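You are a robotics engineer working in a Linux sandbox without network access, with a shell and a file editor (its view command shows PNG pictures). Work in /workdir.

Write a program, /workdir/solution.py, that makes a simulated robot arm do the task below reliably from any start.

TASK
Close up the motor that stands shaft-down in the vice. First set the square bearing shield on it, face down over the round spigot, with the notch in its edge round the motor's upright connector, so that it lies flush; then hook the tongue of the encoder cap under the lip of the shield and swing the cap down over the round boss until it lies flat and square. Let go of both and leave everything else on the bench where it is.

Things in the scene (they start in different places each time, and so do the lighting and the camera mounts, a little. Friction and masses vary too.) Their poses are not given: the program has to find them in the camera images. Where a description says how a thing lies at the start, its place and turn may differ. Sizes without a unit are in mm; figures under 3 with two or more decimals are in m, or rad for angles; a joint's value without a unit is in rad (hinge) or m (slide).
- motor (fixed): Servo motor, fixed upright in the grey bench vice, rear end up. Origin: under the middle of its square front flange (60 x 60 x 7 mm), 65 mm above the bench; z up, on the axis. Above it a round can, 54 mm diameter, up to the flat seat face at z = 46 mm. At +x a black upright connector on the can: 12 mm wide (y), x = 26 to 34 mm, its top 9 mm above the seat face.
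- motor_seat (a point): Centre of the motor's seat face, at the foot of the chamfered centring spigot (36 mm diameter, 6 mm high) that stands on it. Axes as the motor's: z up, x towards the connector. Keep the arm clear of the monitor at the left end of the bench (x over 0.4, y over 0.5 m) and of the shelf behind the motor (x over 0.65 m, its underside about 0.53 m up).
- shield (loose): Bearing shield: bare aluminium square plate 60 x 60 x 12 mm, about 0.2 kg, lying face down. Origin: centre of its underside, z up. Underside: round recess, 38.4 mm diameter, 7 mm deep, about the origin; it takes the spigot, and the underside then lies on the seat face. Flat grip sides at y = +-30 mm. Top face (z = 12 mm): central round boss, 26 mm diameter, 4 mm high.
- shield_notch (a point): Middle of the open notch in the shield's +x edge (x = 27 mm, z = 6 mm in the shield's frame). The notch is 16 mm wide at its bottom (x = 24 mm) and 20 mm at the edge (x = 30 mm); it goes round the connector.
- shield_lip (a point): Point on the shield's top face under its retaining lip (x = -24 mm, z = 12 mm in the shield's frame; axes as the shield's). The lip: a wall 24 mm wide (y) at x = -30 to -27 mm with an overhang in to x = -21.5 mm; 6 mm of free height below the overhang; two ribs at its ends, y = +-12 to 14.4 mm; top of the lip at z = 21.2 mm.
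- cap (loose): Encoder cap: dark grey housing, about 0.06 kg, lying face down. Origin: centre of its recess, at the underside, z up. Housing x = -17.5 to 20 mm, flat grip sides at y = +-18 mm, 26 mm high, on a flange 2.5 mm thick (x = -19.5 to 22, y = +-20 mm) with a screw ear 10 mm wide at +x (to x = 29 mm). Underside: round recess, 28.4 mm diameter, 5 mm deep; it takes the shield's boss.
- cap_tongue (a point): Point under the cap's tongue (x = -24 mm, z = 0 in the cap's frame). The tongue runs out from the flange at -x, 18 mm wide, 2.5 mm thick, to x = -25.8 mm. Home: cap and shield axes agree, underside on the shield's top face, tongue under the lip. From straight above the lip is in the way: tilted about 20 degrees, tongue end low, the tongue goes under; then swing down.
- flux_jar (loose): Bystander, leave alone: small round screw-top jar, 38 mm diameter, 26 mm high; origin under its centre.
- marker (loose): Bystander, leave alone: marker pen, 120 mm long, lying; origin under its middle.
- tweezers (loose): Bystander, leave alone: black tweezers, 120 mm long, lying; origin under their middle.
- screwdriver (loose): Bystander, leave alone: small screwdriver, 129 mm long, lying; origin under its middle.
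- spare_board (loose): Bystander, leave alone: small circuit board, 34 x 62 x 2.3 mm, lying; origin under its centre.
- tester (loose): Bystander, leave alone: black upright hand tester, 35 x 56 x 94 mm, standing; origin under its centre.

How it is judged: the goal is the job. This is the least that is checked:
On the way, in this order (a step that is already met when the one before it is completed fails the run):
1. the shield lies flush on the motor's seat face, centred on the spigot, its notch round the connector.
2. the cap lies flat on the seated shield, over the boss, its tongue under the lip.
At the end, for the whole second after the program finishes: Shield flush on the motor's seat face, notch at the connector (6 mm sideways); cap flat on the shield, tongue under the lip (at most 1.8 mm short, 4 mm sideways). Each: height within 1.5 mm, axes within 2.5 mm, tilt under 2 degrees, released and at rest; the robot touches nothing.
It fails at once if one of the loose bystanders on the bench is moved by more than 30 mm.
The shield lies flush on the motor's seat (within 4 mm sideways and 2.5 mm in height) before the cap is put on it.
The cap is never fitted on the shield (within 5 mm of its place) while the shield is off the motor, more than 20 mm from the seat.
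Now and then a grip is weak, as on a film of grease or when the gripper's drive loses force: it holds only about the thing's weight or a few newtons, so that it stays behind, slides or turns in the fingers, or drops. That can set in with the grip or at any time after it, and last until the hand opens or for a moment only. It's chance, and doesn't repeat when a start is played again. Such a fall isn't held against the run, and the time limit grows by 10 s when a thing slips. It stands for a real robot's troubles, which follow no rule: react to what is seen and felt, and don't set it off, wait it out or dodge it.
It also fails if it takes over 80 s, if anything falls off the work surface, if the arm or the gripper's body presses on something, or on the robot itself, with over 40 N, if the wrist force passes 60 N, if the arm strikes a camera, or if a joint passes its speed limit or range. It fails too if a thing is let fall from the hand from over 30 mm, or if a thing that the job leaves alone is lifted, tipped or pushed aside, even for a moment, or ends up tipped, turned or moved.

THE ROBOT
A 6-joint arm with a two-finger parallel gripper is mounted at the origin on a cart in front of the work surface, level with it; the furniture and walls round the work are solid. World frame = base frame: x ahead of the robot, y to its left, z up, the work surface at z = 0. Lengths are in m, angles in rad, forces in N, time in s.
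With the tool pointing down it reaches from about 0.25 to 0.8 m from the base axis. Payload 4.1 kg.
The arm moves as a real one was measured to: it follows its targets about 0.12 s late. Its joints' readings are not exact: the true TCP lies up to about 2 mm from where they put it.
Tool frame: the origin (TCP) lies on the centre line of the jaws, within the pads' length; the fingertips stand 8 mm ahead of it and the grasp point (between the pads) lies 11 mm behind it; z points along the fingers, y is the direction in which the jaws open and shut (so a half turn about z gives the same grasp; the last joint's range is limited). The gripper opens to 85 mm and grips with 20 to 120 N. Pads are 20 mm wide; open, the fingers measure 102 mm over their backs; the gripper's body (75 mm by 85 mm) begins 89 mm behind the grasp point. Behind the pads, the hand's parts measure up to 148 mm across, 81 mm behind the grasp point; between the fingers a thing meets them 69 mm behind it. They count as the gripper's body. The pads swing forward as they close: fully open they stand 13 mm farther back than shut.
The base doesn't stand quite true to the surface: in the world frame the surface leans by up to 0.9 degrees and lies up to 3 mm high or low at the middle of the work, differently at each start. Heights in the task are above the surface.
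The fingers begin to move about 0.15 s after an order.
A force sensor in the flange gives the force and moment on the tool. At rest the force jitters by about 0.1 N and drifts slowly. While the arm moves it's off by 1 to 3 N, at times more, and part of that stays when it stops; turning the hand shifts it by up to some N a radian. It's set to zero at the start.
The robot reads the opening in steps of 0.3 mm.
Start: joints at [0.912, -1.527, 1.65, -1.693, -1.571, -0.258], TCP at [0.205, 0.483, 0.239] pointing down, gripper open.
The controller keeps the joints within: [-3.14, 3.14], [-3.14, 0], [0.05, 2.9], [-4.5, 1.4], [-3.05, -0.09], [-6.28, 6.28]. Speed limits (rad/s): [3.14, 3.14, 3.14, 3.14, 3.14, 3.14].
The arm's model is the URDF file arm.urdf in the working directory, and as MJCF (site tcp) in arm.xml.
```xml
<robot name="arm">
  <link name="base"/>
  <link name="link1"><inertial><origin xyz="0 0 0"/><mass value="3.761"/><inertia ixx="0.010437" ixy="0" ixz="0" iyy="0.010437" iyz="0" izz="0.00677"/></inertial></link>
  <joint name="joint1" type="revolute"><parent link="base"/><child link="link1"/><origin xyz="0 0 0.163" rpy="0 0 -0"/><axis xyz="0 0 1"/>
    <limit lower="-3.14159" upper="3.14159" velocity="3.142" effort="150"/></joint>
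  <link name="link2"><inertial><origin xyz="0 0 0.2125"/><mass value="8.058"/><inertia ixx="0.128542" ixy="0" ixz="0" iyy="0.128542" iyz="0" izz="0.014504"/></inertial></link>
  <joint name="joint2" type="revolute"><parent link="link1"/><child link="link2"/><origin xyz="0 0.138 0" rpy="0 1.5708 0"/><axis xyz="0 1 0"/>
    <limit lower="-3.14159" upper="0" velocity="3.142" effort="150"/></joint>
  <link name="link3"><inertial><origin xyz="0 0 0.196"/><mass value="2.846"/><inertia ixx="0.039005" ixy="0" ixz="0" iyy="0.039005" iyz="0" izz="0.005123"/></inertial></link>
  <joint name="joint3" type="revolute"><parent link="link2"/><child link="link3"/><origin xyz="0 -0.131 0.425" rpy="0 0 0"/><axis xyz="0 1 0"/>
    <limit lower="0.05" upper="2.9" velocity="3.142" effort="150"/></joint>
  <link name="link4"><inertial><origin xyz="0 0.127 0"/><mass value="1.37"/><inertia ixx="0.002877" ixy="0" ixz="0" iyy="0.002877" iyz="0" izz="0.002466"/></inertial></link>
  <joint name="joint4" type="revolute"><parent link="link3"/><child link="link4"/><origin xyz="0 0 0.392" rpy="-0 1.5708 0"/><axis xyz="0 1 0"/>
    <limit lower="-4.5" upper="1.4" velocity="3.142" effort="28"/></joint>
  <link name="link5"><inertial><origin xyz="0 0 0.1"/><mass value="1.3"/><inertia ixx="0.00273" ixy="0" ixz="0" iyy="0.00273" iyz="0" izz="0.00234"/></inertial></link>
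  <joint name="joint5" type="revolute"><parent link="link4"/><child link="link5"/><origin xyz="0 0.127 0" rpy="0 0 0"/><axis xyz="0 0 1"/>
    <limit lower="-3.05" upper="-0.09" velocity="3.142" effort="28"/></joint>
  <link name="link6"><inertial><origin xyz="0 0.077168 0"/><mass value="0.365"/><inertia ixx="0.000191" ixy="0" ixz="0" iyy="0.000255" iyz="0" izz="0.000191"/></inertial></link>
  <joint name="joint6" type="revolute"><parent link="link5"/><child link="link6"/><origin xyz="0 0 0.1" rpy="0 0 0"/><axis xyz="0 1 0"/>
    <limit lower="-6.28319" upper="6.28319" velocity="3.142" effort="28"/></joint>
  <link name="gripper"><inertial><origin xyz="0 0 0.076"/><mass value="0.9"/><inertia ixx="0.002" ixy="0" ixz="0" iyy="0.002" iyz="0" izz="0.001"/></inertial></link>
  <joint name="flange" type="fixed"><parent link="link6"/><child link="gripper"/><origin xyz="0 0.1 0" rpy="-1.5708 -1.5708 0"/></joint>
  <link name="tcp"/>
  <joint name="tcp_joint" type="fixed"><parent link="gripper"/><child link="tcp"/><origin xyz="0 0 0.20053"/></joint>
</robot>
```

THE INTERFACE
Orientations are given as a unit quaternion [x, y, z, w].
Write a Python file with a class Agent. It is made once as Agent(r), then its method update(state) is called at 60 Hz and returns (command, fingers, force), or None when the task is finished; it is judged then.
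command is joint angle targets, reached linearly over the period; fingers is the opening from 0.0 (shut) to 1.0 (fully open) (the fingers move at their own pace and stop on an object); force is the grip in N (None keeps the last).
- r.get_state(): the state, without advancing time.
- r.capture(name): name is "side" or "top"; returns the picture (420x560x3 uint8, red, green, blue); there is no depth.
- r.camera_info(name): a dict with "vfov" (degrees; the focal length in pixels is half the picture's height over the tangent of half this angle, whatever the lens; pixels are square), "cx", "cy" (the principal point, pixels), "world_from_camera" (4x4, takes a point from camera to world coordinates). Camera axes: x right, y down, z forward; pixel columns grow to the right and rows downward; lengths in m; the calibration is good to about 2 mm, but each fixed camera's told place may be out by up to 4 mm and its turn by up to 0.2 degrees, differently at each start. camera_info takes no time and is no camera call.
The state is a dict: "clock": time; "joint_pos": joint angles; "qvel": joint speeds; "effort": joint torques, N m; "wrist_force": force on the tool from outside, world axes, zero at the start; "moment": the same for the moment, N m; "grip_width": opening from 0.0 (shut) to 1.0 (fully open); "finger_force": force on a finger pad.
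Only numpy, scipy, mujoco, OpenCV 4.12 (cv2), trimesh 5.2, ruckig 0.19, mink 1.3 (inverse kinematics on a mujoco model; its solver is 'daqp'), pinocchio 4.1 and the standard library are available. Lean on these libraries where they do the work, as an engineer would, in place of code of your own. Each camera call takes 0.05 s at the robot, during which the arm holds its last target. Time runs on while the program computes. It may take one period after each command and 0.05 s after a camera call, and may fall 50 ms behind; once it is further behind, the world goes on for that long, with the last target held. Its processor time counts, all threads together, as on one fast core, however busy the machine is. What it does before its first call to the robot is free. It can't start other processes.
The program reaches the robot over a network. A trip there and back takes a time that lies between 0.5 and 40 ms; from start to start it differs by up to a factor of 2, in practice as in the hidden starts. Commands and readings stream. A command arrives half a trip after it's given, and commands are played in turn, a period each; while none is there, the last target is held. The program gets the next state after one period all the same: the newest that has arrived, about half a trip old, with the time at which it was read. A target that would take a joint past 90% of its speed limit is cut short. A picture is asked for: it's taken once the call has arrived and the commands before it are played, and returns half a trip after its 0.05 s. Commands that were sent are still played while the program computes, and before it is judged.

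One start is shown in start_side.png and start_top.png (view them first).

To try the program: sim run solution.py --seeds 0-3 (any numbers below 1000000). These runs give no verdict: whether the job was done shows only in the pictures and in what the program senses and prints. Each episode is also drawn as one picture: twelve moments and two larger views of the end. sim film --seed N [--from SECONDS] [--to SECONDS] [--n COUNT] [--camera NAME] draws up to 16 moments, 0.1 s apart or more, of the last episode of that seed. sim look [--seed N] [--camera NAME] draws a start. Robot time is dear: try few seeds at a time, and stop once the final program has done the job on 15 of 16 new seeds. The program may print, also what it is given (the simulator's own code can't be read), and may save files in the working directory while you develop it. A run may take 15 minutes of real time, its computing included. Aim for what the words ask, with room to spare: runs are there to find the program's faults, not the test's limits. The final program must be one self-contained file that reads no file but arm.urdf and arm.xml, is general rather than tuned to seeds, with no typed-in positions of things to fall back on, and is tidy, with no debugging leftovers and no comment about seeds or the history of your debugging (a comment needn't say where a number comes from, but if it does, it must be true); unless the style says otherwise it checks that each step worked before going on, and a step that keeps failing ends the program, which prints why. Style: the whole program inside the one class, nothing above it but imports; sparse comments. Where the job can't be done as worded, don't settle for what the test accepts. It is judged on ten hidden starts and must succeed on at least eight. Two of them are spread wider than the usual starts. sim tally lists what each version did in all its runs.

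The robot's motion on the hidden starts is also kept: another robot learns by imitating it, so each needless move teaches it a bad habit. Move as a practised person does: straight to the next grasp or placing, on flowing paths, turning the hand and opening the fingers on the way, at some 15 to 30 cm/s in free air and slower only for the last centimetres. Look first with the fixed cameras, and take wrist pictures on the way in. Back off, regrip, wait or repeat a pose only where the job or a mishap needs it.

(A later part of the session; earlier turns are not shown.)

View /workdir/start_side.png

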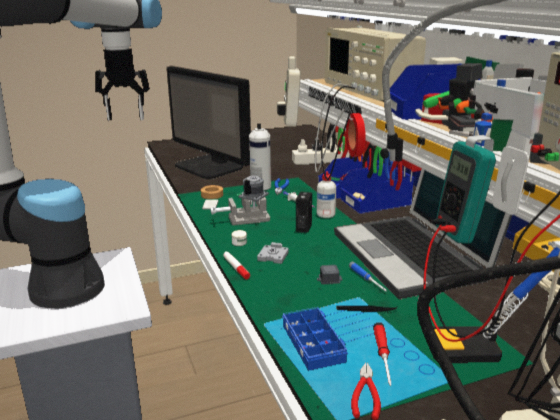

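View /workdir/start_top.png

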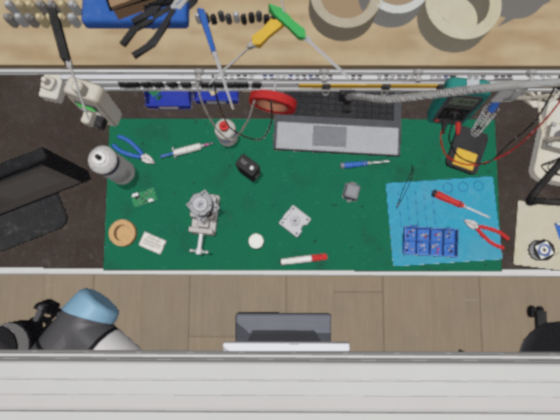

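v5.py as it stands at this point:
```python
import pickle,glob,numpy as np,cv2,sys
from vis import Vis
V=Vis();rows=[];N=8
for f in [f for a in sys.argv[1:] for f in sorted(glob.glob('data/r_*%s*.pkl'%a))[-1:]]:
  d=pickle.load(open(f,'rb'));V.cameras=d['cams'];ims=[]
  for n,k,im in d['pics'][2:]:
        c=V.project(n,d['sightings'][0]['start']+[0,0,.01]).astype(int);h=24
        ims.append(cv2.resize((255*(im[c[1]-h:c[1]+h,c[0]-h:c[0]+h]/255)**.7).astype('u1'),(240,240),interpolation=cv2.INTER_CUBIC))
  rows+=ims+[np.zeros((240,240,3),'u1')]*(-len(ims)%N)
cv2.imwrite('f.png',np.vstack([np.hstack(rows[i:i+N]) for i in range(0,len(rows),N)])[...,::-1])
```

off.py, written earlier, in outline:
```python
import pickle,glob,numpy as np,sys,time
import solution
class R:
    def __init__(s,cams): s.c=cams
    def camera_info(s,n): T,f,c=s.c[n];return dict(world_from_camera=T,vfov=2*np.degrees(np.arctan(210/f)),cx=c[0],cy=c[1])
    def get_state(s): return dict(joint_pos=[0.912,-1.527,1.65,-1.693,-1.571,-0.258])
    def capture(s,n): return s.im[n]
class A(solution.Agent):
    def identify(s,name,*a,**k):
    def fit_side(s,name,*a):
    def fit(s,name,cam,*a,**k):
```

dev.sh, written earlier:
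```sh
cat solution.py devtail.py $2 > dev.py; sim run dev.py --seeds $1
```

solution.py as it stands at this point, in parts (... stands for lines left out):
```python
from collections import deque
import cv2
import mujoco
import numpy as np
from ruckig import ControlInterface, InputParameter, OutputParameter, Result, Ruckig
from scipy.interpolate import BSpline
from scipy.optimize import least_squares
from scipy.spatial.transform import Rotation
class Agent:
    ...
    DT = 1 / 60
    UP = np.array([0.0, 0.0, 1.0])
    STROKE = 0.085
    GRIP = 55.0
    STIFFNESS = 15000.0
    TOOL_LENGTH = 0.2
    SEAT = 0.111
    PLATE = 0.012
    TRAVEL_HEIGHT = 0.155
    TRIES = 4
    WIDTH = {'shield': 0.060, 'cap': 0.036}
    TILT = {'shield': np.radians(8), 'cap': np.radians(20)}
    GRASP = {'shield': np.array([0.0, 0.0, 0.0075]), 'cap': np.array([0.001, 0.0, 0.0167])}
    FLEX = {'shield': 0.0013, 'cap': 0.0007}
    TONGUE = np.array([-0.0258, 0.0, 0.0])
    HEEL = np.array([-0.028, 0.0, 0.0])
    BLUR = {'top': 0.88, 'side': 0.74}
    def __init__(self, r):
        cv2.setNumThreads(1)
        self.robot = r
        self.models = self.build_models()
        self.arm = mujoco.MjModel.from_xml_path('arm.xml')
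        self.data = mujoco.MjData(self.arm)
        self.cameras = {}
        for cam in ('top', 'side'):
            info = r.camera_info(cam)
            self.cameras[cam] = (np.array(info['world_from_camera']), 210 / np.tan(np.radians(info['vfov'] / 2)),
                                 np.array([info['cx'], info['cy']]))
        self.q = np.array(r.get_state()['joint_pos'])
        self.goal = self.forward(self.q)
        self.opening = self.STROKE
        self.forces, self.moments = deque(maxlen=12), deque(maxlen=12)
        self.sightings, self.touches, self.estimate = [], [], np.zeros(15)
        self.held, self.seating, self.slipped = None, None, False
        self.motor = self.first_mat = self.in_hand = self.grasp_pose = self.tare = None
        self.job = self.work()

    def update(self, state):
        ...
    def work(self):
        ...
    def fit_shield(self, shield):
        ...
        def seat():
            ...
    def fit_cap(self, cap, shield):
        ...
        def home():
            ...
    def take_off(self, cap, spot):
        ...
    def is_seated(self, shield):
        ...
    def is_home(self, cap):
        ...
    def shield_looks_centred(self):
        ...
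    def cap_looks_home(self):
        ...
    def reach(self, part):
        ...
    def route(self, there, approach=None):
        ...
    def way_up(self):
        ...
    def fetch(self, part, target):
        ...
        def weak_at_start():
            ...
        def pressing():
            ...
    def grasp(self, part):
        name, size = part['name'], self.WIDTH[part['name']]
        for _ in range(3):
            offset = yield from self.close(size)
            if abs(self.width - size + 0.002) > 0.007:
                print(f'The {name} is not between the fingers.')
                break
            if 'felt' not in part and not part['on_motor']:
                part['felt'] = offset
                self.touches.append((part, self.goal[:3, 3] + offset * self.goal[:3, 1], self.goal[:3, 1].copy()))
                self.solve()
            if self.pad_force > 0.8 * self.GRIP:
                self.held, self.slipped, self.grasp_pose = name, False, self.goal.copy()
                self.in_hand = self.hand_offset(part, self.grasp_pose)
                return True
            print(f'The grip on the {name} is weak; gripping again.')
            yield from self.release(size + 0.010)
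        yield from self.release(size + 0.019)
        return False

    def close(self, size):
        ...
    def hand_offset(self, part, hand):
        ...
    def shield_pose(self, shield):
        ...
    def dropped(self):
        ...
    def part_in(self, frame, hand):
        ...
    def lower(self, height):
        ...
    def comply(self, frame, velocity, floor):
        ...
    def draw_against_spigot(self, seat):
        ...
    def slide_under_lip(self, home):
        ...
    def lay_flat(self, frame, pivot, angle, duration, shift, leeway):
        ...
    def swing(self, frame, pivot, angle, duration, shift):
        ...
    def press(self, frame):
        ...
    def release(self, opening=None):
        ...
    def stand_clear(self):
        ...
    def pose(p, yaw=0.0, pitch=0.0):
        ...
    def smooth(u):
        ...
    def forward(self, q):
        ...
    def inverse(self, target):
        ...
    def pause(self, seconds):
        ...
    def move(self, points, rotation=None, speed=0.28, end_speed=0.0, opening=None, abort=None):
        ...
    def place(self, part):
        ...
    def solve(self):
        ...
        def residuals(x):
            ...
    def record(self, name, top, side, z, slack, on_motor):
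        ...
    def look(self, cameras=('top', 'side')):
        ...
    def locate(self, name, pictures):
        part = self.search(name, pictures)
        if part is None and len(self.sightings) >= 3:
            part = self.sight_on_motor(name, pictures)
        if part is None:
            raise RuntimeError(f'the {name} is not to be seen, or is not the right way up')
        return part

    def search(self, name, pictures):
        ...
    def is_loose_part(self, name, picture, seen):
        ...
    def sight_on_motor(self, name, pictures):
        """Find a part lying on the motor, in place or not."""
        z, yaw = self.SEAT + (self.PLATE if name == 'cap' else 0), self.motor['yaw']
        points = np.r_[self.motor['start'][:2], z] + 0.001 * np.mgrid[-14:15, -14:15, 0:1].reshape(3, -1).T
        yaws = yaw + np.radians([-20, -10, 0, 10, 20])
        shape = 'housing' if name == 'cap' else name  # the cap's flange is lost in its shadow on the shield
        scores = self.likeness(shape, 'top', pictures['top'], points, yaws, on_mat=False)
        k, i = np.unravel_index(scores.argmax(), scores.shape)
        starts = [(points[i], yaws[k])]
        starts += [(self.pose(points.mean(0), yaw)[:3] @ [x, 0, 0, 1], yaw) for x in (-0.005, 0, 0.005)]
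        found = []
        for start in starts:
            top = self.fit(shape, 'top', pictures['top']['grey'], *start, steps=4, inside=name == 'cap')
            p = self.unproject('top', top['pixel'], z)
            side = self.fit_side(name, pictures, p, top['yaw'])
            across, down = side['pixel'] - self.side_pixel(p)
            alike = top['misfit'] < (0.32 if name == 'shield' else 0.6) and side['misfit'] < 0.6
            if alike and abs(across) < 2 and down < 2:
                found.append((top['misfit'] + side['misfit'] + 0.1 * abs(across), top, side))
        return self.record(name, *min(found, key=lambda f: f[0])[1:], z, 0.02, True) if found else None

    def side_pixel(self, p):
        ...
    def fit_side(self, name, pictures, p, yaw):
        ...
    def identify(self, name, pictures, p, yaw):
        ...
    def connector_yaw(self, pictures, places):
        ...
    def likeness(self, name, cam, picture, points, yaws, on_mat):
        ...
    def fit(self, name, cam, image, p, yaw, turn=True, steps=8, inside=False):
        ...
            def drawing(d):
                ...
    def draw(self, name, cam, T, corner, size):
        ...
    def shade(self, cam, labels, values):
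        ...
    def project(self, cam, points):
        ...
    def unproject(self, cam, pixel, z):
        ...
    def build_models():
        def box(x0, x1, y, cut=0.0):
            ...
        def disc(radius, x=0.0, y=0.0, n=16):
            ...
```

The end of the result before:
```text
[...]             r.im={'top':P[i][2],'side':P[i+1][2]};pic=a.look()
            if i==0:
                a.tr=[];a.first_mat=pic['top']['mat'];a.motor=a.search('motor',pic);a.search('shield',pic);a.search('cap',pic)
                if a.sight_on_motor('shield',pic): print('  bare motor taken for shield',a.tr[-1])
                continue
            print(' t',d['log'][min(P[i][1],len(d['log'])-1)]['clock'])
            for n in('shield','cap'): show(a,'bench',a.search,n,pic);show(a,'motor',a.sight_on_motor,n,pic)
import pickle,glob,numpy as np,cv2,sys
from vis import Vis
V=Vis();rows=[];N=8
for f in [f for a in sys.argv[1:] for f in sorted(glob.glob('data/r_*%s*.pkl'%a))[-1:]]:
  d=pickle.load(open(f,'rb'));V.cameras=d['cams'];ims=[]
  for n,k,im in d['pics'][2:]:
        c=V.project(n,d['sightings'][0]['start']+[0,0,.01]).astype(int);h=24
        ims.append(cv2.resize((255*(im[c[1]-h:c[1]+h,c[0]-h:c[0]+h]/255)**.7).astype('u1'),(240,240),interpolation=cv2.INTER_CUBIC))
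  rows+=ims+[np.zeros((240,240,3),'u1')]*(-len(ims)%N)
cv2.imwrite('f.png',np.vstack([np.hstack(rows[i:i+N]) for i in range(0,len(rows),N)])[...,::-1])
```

```bash
cd /workdir && python off.py _493_181; python v5.py _493_181
```

View /workdir/f.png

```text
data/r_1799219395_493_181.pkl
 t 10.475
   bench shield (array([ 466.5, -159.1,   -0.9]), np.float64(330.7)) ['(0.11/0.18)', '0.11/0.19'] 0.14
   motor shield None ['(0.34/0.42)', '(0.36/0.44)', '(0.33/0.42)', '(0.34/0.42)'] 0.09
   bench cap (array([546.1,  -5.9,  -0.4]), np.float64(175.0)) ['(0.12/0.16)', '0.11/0.16'] 0.18
   motor cap None ['(0.70/0.42)', '(0.78/0.43)', '(0.77/0.45)', '(0.82/0.48)'] 0.08
  QUICK top True ([0.36, 0.39], 0.19)
 t 28.875
   bench shield None ['(0.44/0.46)', '0.43/0.45'] 0.18
   motor shield None ['(0.39/0.50)', '(0.38/0.50)', '(0.39/0.50)', '(0.39/0.50)'] 0.08
   bench cap None ['(0.30/0.38)', '0.29/0.39', '(0.21/0.41)', '0.21/0.43', '(0.36/0.51)', '0.37/0.46'] 0.41
   motor cap (array([-2.1, -2.9, 15. ]), np.float64(233.8)) ['(0.26/0.37)', '(0.93/0.47)', '(0.28/0.37)', '(0.25/0.37)'] 0.07
data/r_1799219982_493_181.pkl
 t 10.6083
   bench shield (array([ 468.6, -161.8,   -0.8]), np.float64(331.3)) ['(0.10/0.19)', '0.11/0.19'] 0.16
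   motor shield None ['(0.34/0.42)', '(0.36/0.44)', '(0.33/0.42)', '(0.34/0.44)'] 0.09
   bench cap (array([546.1,  -5.8,  -0.4]), np.float64(174.8)) ['(0.11/0.16)', '0.12/0.17'] 0.18
   motor cap None ['(0.70/0.43)', '(0.77/0.42)', '(0.79/0.48)', '(0.80/0.49)'] 0.08
  QUICK top True ([0.09, 0.51], 0.2)
 t 31.6917
   bench shield None ['(0.45/0.47)', '0.43/0.45'] 0.19
   motor shield (array([-1.1,  0.6, -5.6]), np.float64(233.6)) ['(0.33/0.52)', '(0.32/0.52)', '(0.33/0.52)', '(0.32/0.52)'] 0.09
   bench cap None ['(0.29/0.40)', '0.31/0.36', '(0.21/0.41)', '0.21/0.42', '(0.35/0.50)', '0.39/0.47'] 0.41
   motor cap None ['(0.71/0.38)', '(0.80/0.44)', '(0.66/0.33)', '(0.65/0.35)'] 0.06
```

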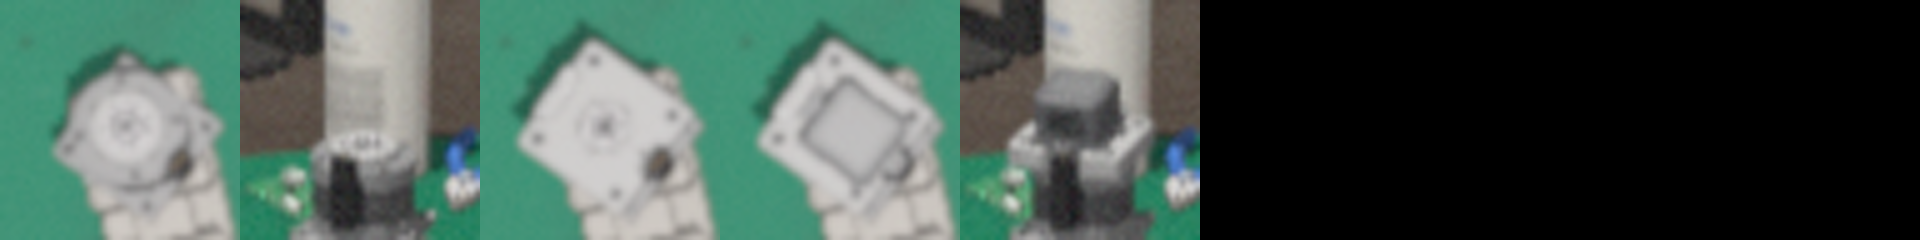

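```bash
cd /workdir && cat > st.py <<'E'
import pickle,glob,numpy as np,re
from off import *
class B(A):
    def fit_side(s,name,pic,p,yaw):
        r=super().fit_side(name,pic,p,yaw); s.rows.append((s.lt,r['misfit'],*(r['pixel']-s.side_pixel(p)))) if s.motor else 0;return r
seen=set()
for f in sorted(glob.glob('data/r_*.pkl')):
    d=pickle.load(open(f,'rb'));P=d['pics'];r=R(d['cams']);a=B(r);a.rows=[]
    for i in range(len(P)-1):
        if P[i][0]=='top' and P[i+1][0]=='side' and P[i][1]==P[i+1][1]:
            r.im={'top':P[i][2],'side':P[i+1][2]};pic=a.look();a.tr=[]
            if i==0:
                a.first_mat=pic['top']['mat'];a.motor=a.search('motor',pic);a.search('shield',pic);a.search('cap',pic)
            bench = i==0 or a.search('cap',pic) is not None
            a.rows=[];a.sight_on_motor('cap',pic)
            ok=[x for x in a.rows if abs(x[2])<2 and x[3]<2]
            b=min(ok,key=lambda x:x[0]+x[1]) if ok else None
            print('NOCAP' if bench else 'cap  ',f[7:],i,None if b is None else np.round(b,2).tolist())
E
python st.py | sort > o.txt; awk '{print $1,$2,$3,$4,$5,$6,$7}' o.txt
```

```text
NOCAP 1799217896_551_284.pkl 0 None   
NOCAP 1799217920_497_218.pkl 0 None   
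NOCAP 1799217920_497_218.pkl 4 [0.96, 0.5, 1.03, 0.19]
NOCAP 1799218076_551_284.pkl 0 None   
NOCAP 1799218117_497_218.pkl 0 None   
NOCAP 1799218428_433_236.pkl 0 [0.61, 0.37, 1.48, -4.35]
NOCAP 1799218428_497_218.pkl 0 None   
NOCAP 1799218428_523_277.pkl 0 None   
NOCAP 1799218428_551_284.pkl 0 None   
NOCAP 1799218560_521_293.pkl 0 None   
NOCAP 1799218560_533_197.pkl 0 [0.84, 0.4, 0.11, -2.29]
NOCAP 1799218560_567_210.pkl 0 [0.53, 0.48, 1.79, -3.96]
NOCAP 1799218561_475_193.pkl 0 None   
NOCAP 1799218585_553_294.pkl 0 [0.42, 0.48, -1.97, -0.62]
NOCAP 1799218587_492_259.pkl 0 [0.46, 0.45, -0.04, 0.25]
NOCAP 1799218592_553_173.pkl 0 [0.9, 0.35, 1.38, -3.7]
NOCAP 1799218593_459_152.pkl 0 [0.59, 0.32, -0.25, -3.47]
NOCAP 1799218676_536_203.pkl 0 [0.84, 0.53, -1.91, 1.94]
NOCAP 1799218676_536_203.pkl 2 None   
NOCAP 1799218676_542_285.pkl 0 [0.74, 0.52, -1.81, -2.73]
NOCAP 1799218676_542_285.pkl 2 [0.82, 0.44, 1.06, 0.77]
NOCAP 1799218807_579_116.pkl 0 [0.57, 0.54, 0.59, -3.21]
NOCAP 1799218810_528_142.pkl 0 None   
NOCAP 1799218810_528_142.pkl 3 None   
NOCAP 1799218832_470_120.pkl 0 [0.59, 0.44, 1.04, 1.03]
NOCAP 1799218832_470_120.pkl 2 [0.76, 0.48, -0.94, -0.02]
NOCAP 1799218832_470_120.pkl 4 [0.8, 0.5, 0.65, 0.58]
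NOCAP 1799218832_470_120.pkl 6 [0.73, 0.49, 1.02, 1.03]
NOCAP 1799218832_470_120.pkl 8 [0.73, 0.49, 0.7, 1.2]
NOCAP 1799218881_578_166.pkl 0 [0.43, 0.46, -1.71, 0.01]
NOCAP 1799219395_486_212.pkl 0 [0.54, 0.43, -1.27, 1.6]
NOCAP 1799219395_486_212.pkl 2 [0.58, 0.42, -1.45, 1.61]
NOCAP 1799219395_486_212.pkl 7 [1.02, 0.57, 0.81, 1.37]
NOCAP 1799219395_493_181.pkl 0 None   
NOCAP 1799219395_493_181.pkl 2 None   
NOCAP 1799219455_579_116.pkl 0 [0.57, 0.54, 0.59, -3.21]
NOCAP 1799219486_528_142.pkl 0 None   
NOCAP 1799219518_469_122.pkl 0 [0.59, 0.44, 1.04, 1.03]
NOCAP 1799219982_493_181.pkl 0 None   
NOCAP 1799219982_493_181.pkl 2 None   
cap 1799217920_497_218.pkl 2 None   
cap 1799217920_497_218.pkl 7 [0.23, 0.33, 0.34, -0.23]
cap 1799218076_551_284.pkl 4 [0.21, 0.3, 0.81, -0.59]
cap 1799218117_497_218.pkl 3 [0.22, 0.36, -0.53, -1.43]
cap 1799218428_433_236.pkl 4 [0.23, 0.44, 0.42, -0.54]
cap 1799218428_497_218.pkl 4 [0.24, 0.34, 0.45, -0.2]
cap 1799218428_523_277.pkl 4 [0.19, 0.36, 0.02, -0.47]
cap 1799218428_551_284.pkl 4 [0.21, 0.3, 0.87, -0.56]
cap 1799218560_521_293.pkl 4 [0.18, 0.35, 0.2, -0.52]
cap 1799218560_533_197.pkl 4 [0.19, 0.42, -0.03, -0.62]
cap 1799218560_567_210.pkl 4 [0.17, 0.42, -0.22, -0.58]
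cap 1799218561_475_193.pkl 3 [0.23, 0.32, 0.07, -0.63]
cap 1799218561_475_193.pkl 5 [0.21, 0.32, 0.09, -0.64]
cap 1799218585_553_294.pkl 4 [0.16, 0.4, 0.58, -0.69]
cap 1799218587_492_259.pkl 4 [0.21, 0.39, 0.06, -0.14]
cap 1799218592_553_173.pkl 4 [0.27, 0.38, 0.27, -0.53]
cap 1799218593_459_152.pkl 4 [0.34, 0.36, 0.54, 0.05]
cap 1799218676_536_203.pkl 6 [0.22, 0.39, 0.1, -0.61]
cap 1799218676_542_285.pkl 6 [0.15, 0.46, 0.14, -0.61]
cap 1799218881_578_166.pkl 4 [0.26, 0.42, 0.11, -0.71]
cap 1799218881_578_166.pkl 6 [0.22, 0.42, 0.21, -0.73]
cap 1799219395_486_212.pkl 10 [0.17, 0.36, 0.34, -0.48]
cap 1799219395_486_212.pkl 5 [0.31, 0.38, 0.9, -0.96]
cap 1799219395_493_181.pkl 5 [0.25, 0.37, -0.42, -1.14]
cap 1799219455_579_116.pkl 4 [0.3, 0.39, 0.91, -0.42]
cap 1799219486_528_142.pkl 4 [0.43, 0.23, 0.2, -0.41]
cap 1799219518_469_122.pkl 4 [0.27, 0.36, 0.05, -0.48]
cap 1799219982_493_181.pkl 5 [0.66, 0.33, -0.76, -1.05]
```

```bash
cd /workdir && python - <<'E'
s=open('solution.py').read()
def rep(a,b):
    global s
    assert s.count(a)==1,a; s=s.replace(a,b)
rep("""            alike = top['misfit'] < (0.32 if name == 'shield' else 0.6) and side['misfit'] < 0.6
            if alike and abs(across) < 2 and down < 2:
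""","""            alike = top['misfit'] < (0.32 if name == 'shield' else 1.1 - side['misfit']) and side['misfit'] < 0.6
            if alike and abs(across) < 2 and down < 2:
""")
rep("if part is None and len(self.sightings) >= 3:","if part is None and name in self.handled:")
rep("        self.held, self.seating, self.slipped = None, None, False\n","        self.held, self.seating, self.slipped, self.handled = None, None, False, set()\n")
rep("""                self.in_hand = self.hand_offset(part, self.grasp_pose)
""","""                self.in_hand = self.hand_offset(part, self.grasp_pose)
                self.handled.add(name)
""")
open('solution.py','w').write(s)
E
awk 'length>120{print FILENAME": "FNR}' solution.py; python off.py 9982_493_181;  sh dev.sh 14-14 inj2.py
```

```text
data/r_1799219982_493_181.pkl
 t 10.6083
   bench shield (array([ 468.6, -161.8,   -0.8]), np.float64(331.3)) ['(0.10/0.19)', '0.11/0.19'] 0.16
   motor shield None ['(0.34/0.42)', '(0.36/0.44)', '(0.33/0.42)', '(0.34/0.44)'] 0.09
   bench cap (array([546.1,  -5.8,  -0.4]), np.float64(174.8)) ['(0.11/0.16)', '0.12/0.17'] 0.18
   motor cap None ['(0.70/0.43)', '(0.77/0.42)', '(0.79/0.48)', '(0.80/0.49)'] 0.08
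  QUICK top True ([0.09, 0.51], 0.2)
 t 31.6917
   bench shield None ['(0.45/0.47)', '0.43/0.45'] 0.19
   motor shield (array([-1.1,  0.6, -5.6]), np.float64(233.6)) ['(0.33/0.52)', '(0.32/0.52)', '(0.33/0.52)', '(0.32/0.52)'] 0.09
   bench cap None ['(0.29/0.40)', '0.31/0.36', '(0.21/0.41)', '0.21/0.42', '(0.35/0.50)', '0.39/0.47'] 0.40
   motor cap (array([-7.2, -7.8, 15.8]), np.float64(236.0)) ['(0.71/0.38)', '(0.80/0.44)', '(0.66/0.33)', '(0.65/0.35)'] 0.07
seed 14: ran (51.58 s, 2.44 s of it while the program computed)
  peaks (forces smoothed over 0.04 s; joint_speed as a share of its limit): {'wrist_N': 22.18, 'joint_speed': 0.76}
  printed:
    seen motor [494.4 180.7 110. ] yaw 233.3 mis 0.27 0.36
    seen shield [ 478.  -156.1   -0.4] yaw 216.7 mis 0.13 0.19
    seen cap [546.3  -5.7  -0.6] yaw 175.0 mis 0.10 0.17
    grasp shield True felt 4.0 shift [ 1.5 -3.7  0.5] t 5.0
    The shield may not be in place; looking again.
    seen cap [547.7  -9.5  -0.2] yaw 174.8 mis 0.12 0.17
    seen shield [ 470.  -165.4   -0.3] yaw 331.3 mis 0.11 0.19
    grasp shield True felt -0.4 shift [-0.3 -0.3  0.1] t 14.0
     slide True [-2.9 -0.1  4.2] -> [2.2 0.7 3. ] t 18.9
     press True [1.2 0.8 0.1] -> [ 1.   0.8 -0. ] t 19.7
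     shield look True [0.03 0.53] 0.20 
    grasp cap True felt 0.3 shift [-0.1 -0.2  0.1] t 22.5
     press True [6.  0.3 4.1] -> [6.1 0.4 4.1] t 27.1
    The cap may not be in place; looking again.
    seen cap [488.6 168.7 125.4] yaw 233.7 mis 0.64 0.37 off [-7.2 -8.1 15.5]
    grasp cap True felt 9000.0 shift [0. 0. 0.] t 31.8
    The cap may not be in place; looking again.
    seen cap [549.7  -9.3   0.6] yaw 174.5 mis 0.11 0.17
    seen shield [494.3 177.  108.7] yaw 233.4 mis 0.20 0.32 off [-1.5  0.3 -1.2]
    grasp cap True felt 0.3 shift [-0.1 -0.2  0.1] t 41.1
     press True [-0.   0.1  0.6] -> [-0.2  0.2  0.6] t 47.0
     final look True [-0.94 -0.06] 0.25
    The shield is seated and the cap is home.
    seen cap [494.5 177.3 123. ] yaw 233.5 mis 0.30 0.40 off [-1.2  0.6 13. ]
seed 14 drawn, picture: /workdir/pics/film_86_14.png
1 run
```

```bash
cd /workdir && sim run solution.py --seeds 300-303
```

```text
seed 300: ran (24.13 s, 0.98 s of it while the program computed)
  peaks (forces smoothed over 0.04 s; joint_speed as a share of its limit): {'wrist_N': 20.06, 'joint_speed': 0.25}
  printed:
    The shield is seated and the cap is home.
seed 301: ran (21.51 s, 0.7 s of it while the program computed)
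  peaks (forces smoothed over 0.04 s; joint_speed as a share of its limit): {'wrist_N': 21.08, 'joint_speed': 0.5}
  printed:
    The shield is seated and the cap is home.
seed 302: ran (22.12 s, 0.69 s of it while the program computed)
  peaks (forces smoothed over 0.04 s; joint_speed as a share of its limit): {'wrist_N': 20.11, 'joint_speed': 0.35}
  printed:
    The shield is seated and the cap is home.
seed 303: ran (25.38 s, 0.68 s of it while the program computed)
  peaks (forces smoothed over 0.04 s; joint_speed as a share of its limit): {'wrist_N': 17.52, 'joint_speed': 0.32}
  printed:
    The grip on the cap went weak; gripping again.
    The shield is seated and the cap is home.
seed 300 drawn, picture: /workdir/pics/film_90_300.png
seed 301 drawn, picture: /workdir/pics/film_90_301.png
seed 302 drawn, picture: /workdir/pics/film_90_302.png
seed 303 drawn, picture: /workdir/pics/film_90_303.png
4 run
```

View /workdir/pics/film_90_300.png

```bash
cd /workdir && sim film --help 2>&1 | head -20; sim film --seed 300 --from 24 --n 1 --camera side
```

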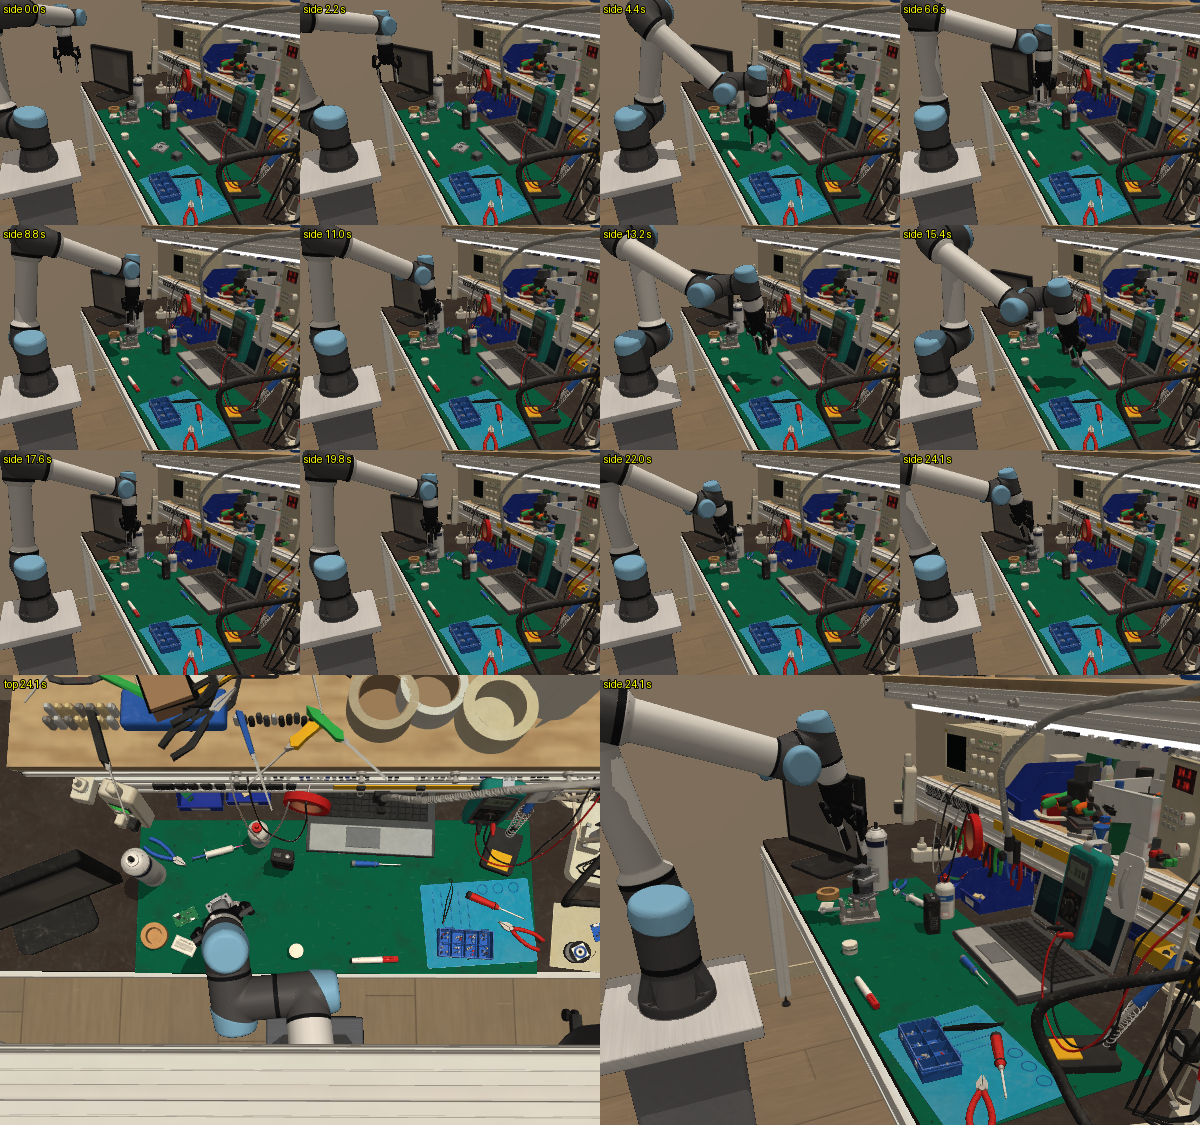

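```text
usage: sim film [-h] [--seed SEED] [--from START] [--to STOP] [--n N]
                [--camera CAMERA]

options:
  -h, --help       show this help message and exit
  --seed SEED
  --from START
  --to STOP
  --n N
  --camera CAMERA
picture: /workdir/pics/part_1_300.png
```

```bash
cd /workdir && cat > ends.py <<'E'
import cv2,sys,glob,numpy as np,os
t=[]
for s in sys.argv[1:]:
    f=max(glob.glob('pics/film_*_%s.png'%s),key=os.path.getmtime);im=cv2.imread(f)[675:,600:]
    c=im[150:280,200:345];c=cv2.resize((255*(c/255)**.7).astype('u1'),None,fx=3.6,fy=3.6,interpolation=cv2.INTER_CUBIC)
    cv2.putText(c,s,(5,20),0,.7,(0,255,255),2);t.append(c)
cv2.imwrite('f.png',np.vstack([np.hstack(t[i:i+2]) for i in range(0,len(t),2)]))
E
python ends.py 300 301 302 303
```

View /workdir/f.png

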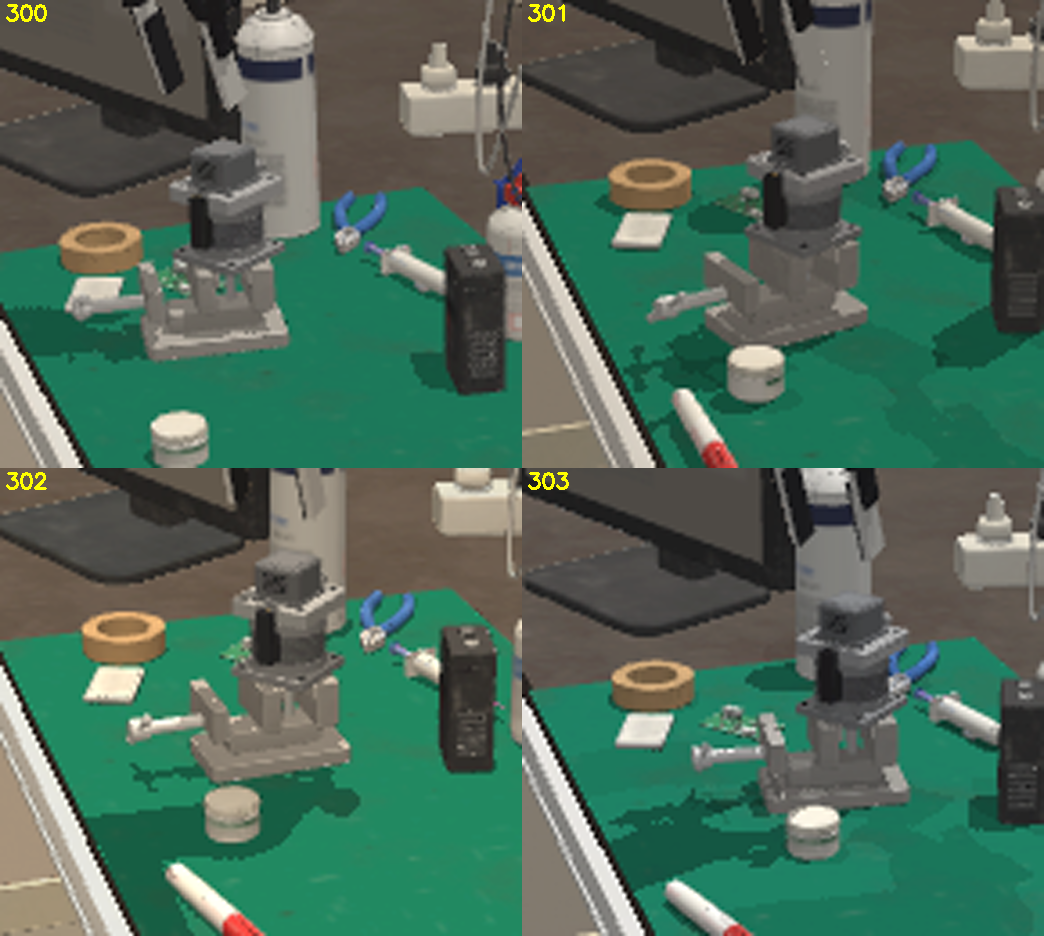

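```bash
cd /workdir && sim run solution.py --seeds 304-307 && python ends.py 304 305 306 307
```

View /workdir/f.png

```text
seed 304: ran (22.1 s, 0.7 s of it while the program computed)
  peaks (forces smoothed over 0.04 s; joint_speed as a share of its limit): {'wrist_N': 19.32, 'joint_speed': 0.41}
  printed:
    The shield is seated and the cap is home.
seed 305: ran (23.68 s, 0.74 s of it while the program computed)
  peaks (forces smoothed over 0.04 s; joint_speed as a share of its limit): {'wrist_N': 15.36, 'joint_speed': 0.29}
  printed:
    The shield is seated and the cap is home.
seed 306: ran (23.1 s, 0.72 s of it while the program computed)
  peaks (forces smoothed over 0.04 s; joint_speed as a share of its limit): {'wrist_N': 18.87, 'joint_speed': 0.33}
  printed:
    The shield is seated and the cap is home.
seed 307: ran (23.85 s, 0.72 s of it while the program computed)
  peaks (forces smoothed over 0.04 s; joint_speed as a share of its limit): {'wrist_N': 18.47, 'joint_speed': 0.33}
  printed:
    The shield is seated and the cap is home.
seed 304 drawn, picture: /workdir/pics/film_94_304.png
seed 305 drawn, picture: /workdir/pics/film_94_305.png
seed 306 drawn, picture: /workdir/pics/film_94_306.png
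seed 307 drawn, picture: /workdir/pics/film_94_307.png
4 run
```

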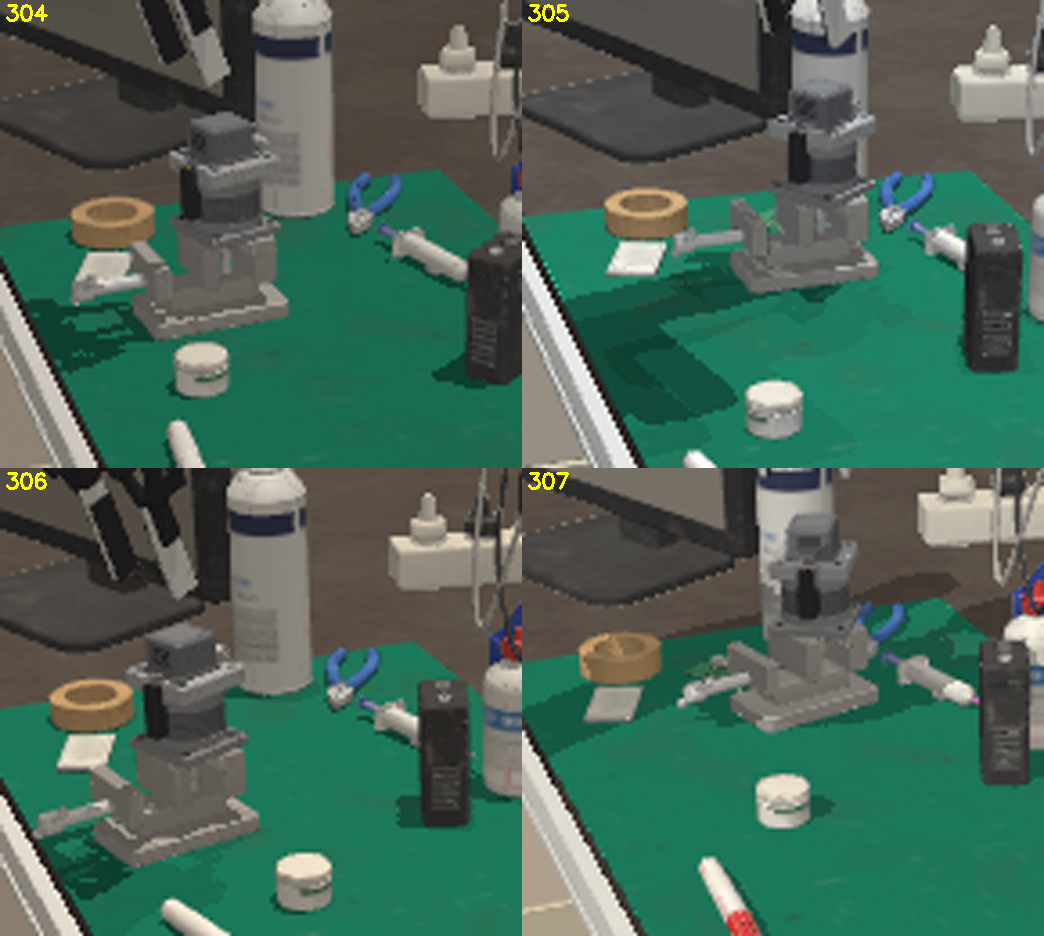

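```bash
cd /workdir && sim run solution.py --seeds 308-311 && python ends.py 308 309 310 311
```

View /workdir/f.png

```text
seed 308: ran (23.08 s, 0.7 s of it while the program computed)
  peaks (forces smoothed over 0.04 s; joint_speed as a share of its limit): {'wrist_N': 20.89, 'joint_speed': 0.31}
  printed:
    The shield is seated and the cap is home.
seed 309: ran (23.44 s, 0.76 s of it while the program computed)
  peaks (forces smoothed over 0.04 s; joint_speed as a share of its limit): {'wrist_N': 16.8, 'joint_speed': 0.26}
  printed:
    The shield is seated and the cap is home.
seed 310: ran (25.02 s, 1.43 s of it while the program computed)
  peaks (forces smoothed over 0.04 s; joint_speed as a share of its limit): {'wrist_N': 20.5, 'joint_speed': 0.26}
  printed:
    The shield is seated and the cap is home.
seed 311: ran (23.6 s, 1.15 s of it while the program computed)
  peaks (forces smoothed over 0.04 s; joint_speed as a share of its limit): {'wrist_N': 19.95, 'joint_speed': 0.3}
  printed:
    The shield is seated and the cap is home.
seed 308 drawn, picture: /workdir/pics/film_98_308.png
seed 309 drawn, picture: /workdir/pics/film_98_309.png
seed 310 drawn, picture: /workdir/pics/film_98_310.png
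seed 311 drawn, picture: /workdir/pics/film_98_311.png
4 run
```

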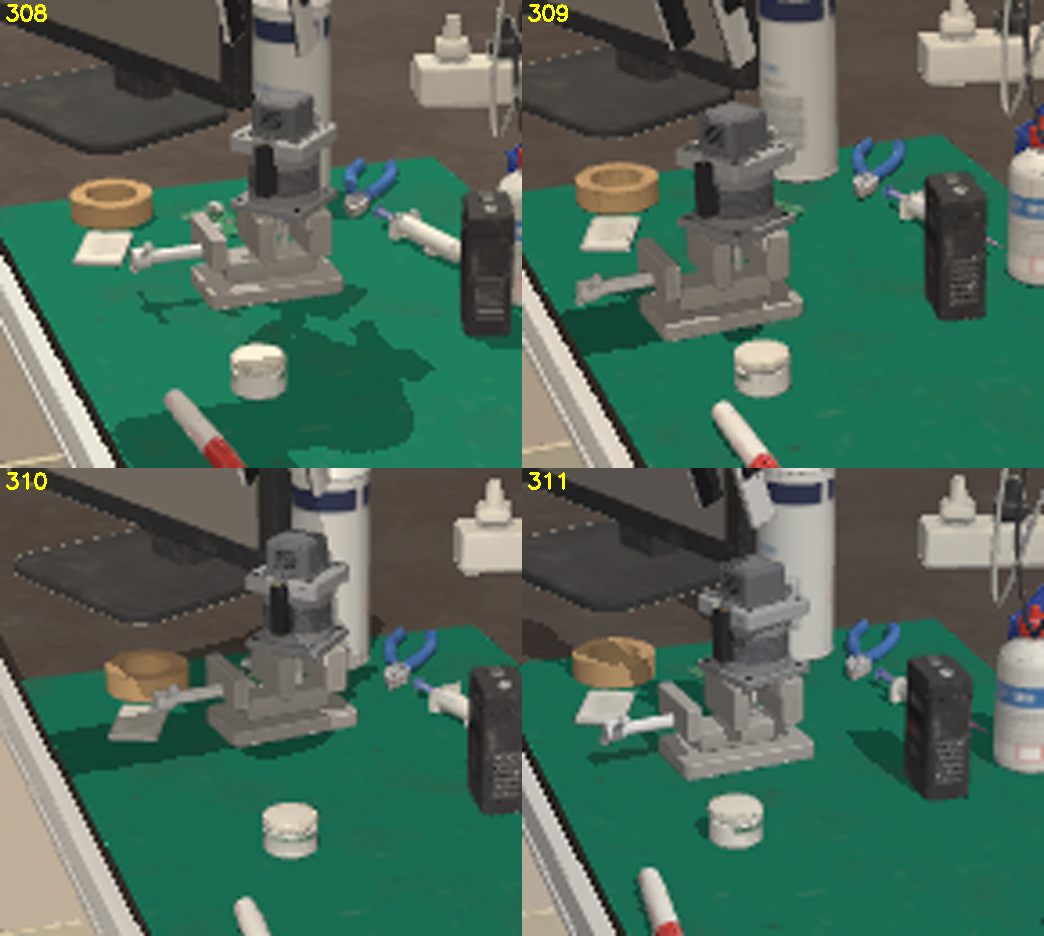

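```bash
cd /workdir && sim run solution.py --seeds 312-315 && python ends.py 312 313 314 315; sim tally
```

View /workdir/f.png

```text
seed 312: ran (28.01 s, 0.74 s of it while the program computed)
  peaks (forces smoothed over 0.04 s; joint_speed as a share of its limit): {'wrist_N': 18.52, 'joint_speed': 0.31}
  printed:
    The grip on the cap went weak; gripping again.
    The grip on the cap went weak; gripping again.
    The shield is seated and the cap is home.
seed 313: ran (23.19 s, 0.74 s of it while the program computed)
  peaks (forces smoothed over 0.04 s; joint_speed as a share of its limit): {'wrist_N': 16.01, 'joint_speed': 0.35}
  printed:
    The shield is seated and the cap is home.
seed 314: ran (22.84 s, 0.76 s of it while the program computed)
  peaks (forces smoothed over 0.04 s; joint_speed as a share of its limit): {'wrist_N': 14.82, 'joint_speed': 0.36}
  printed:
    The shield is seated and the cap is home.
seed 315: ran (24.15 s, 0.72 s of it while the program computed)
  peaks (forces smoothed over 0.04 s; joint_speed as a share of its limit): {'wrist_N': 14.3, 'joint_speed': 0.31}
  printed:
    The shield is seated and the cap is home.
seed 312 drawn, picture: /workdir/pics/film_102_312.png
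seed 313 drawn, picture: /workdir/pics/film_102_313.png
seed 314 drawn, picture: /workdir/pics/film_102_314.png
seed 315 drawn, picture: /workdir/pics/film_102_315.png
4 run
versions 1-1: 52 runs
version 2, exp1.py: 2 runs, on seeds 0-1; peak wrist force 46 N, highest fall 0 mm, largest shift of a thing to be left alone 0 mm
version 3, dev.py: 2 runs, on seeds 1-2; peak wrist force 19 N, highest fall 0 mm, largest shift of a thing to be left alone 0 mm
version 4, dev.py: 4 runs, on seeds 0-3; peak wrist force 58 N, highest fall 0 mm, largest shift of a thing to be left alone 0 mm
version 5, dev.py: 1 runs, on seeds 2; peak wrist force 33 N, highest fall 0 mm, largest shift of a thing to be left alone 0 mm
version 6, dev.py: 4 runs, on seeds 0-3; peak wrist force 21 N, highest fall 0 mm, largest shift of a thing to be left alone 0 mm
version 7, dev.py: 12 runs, on seeds 4-11,106,111,123,128; peak wrist force 32 N, highest fall 1 mm, largest shift of a thing to be left alone 0 mm
version 8, dev.py: 2 runs, on seeds 12-13; peak wrist force 21 N, highest fall 2 mm, largest shift of a thing to be left alone 0 mm
version 9, dev.py: 2 runs, on seeds 14-15; peak wrist force 61 N, highest fall 4 mm, largest shift of a thing to be left alone 0 mm
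version 10, dev.py: 3 runs, on seeds 106,111,123; peak wrist force 19 N, highest fall 0 mm, largest shift of a thing to be left alone 0 mm
version 11, dev.py: 1 runs, on seeds 14; peak wrist force 22 N, highest fall 2 mm, largest shift of a thing to be left alone 0 mm
version 12, dev.py: 1 runs, on seeds 14; peak wrist force 22 N, highest fall 2 mm, largest shift of a thing to be left alone 0 mm
version 13, solution.py as it stands: 16 runs, on seeds 300-315; peak wrist force 21 N, highest fall 0 mm, largest shift of a thing to be left alone 0 mm
```

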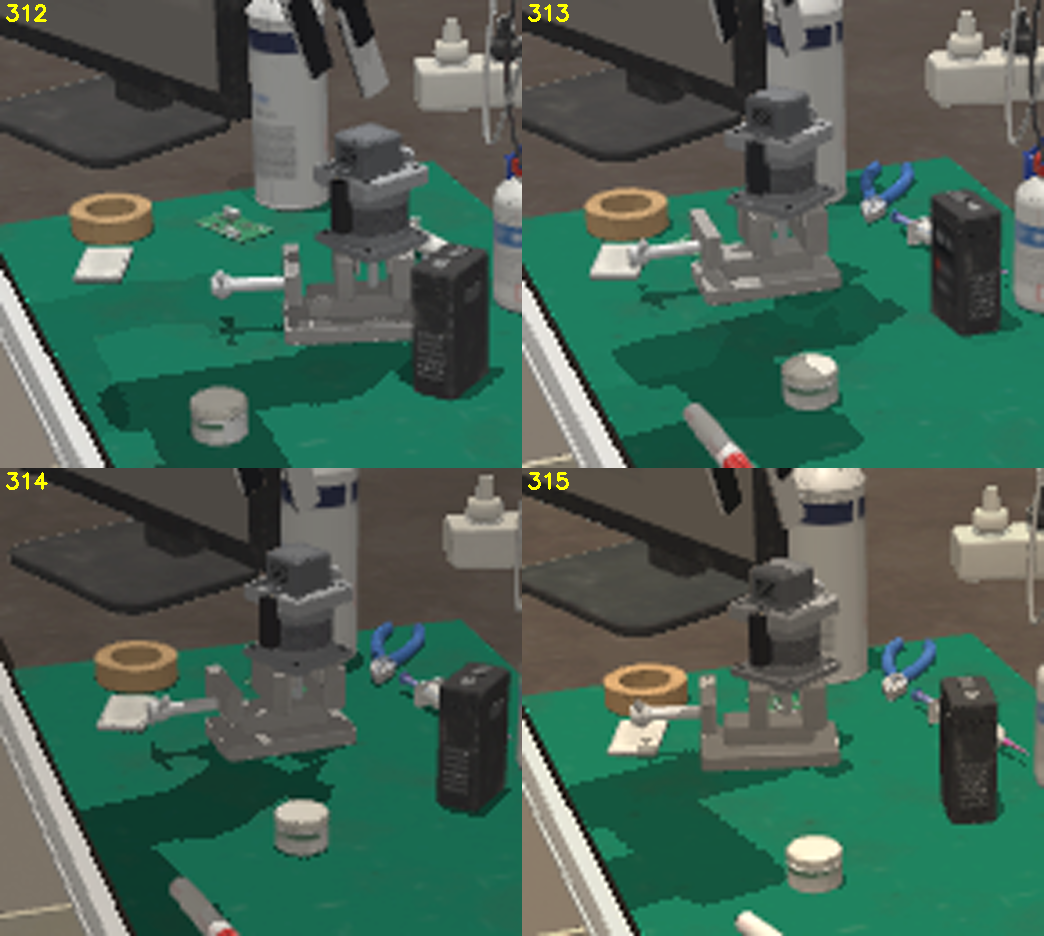

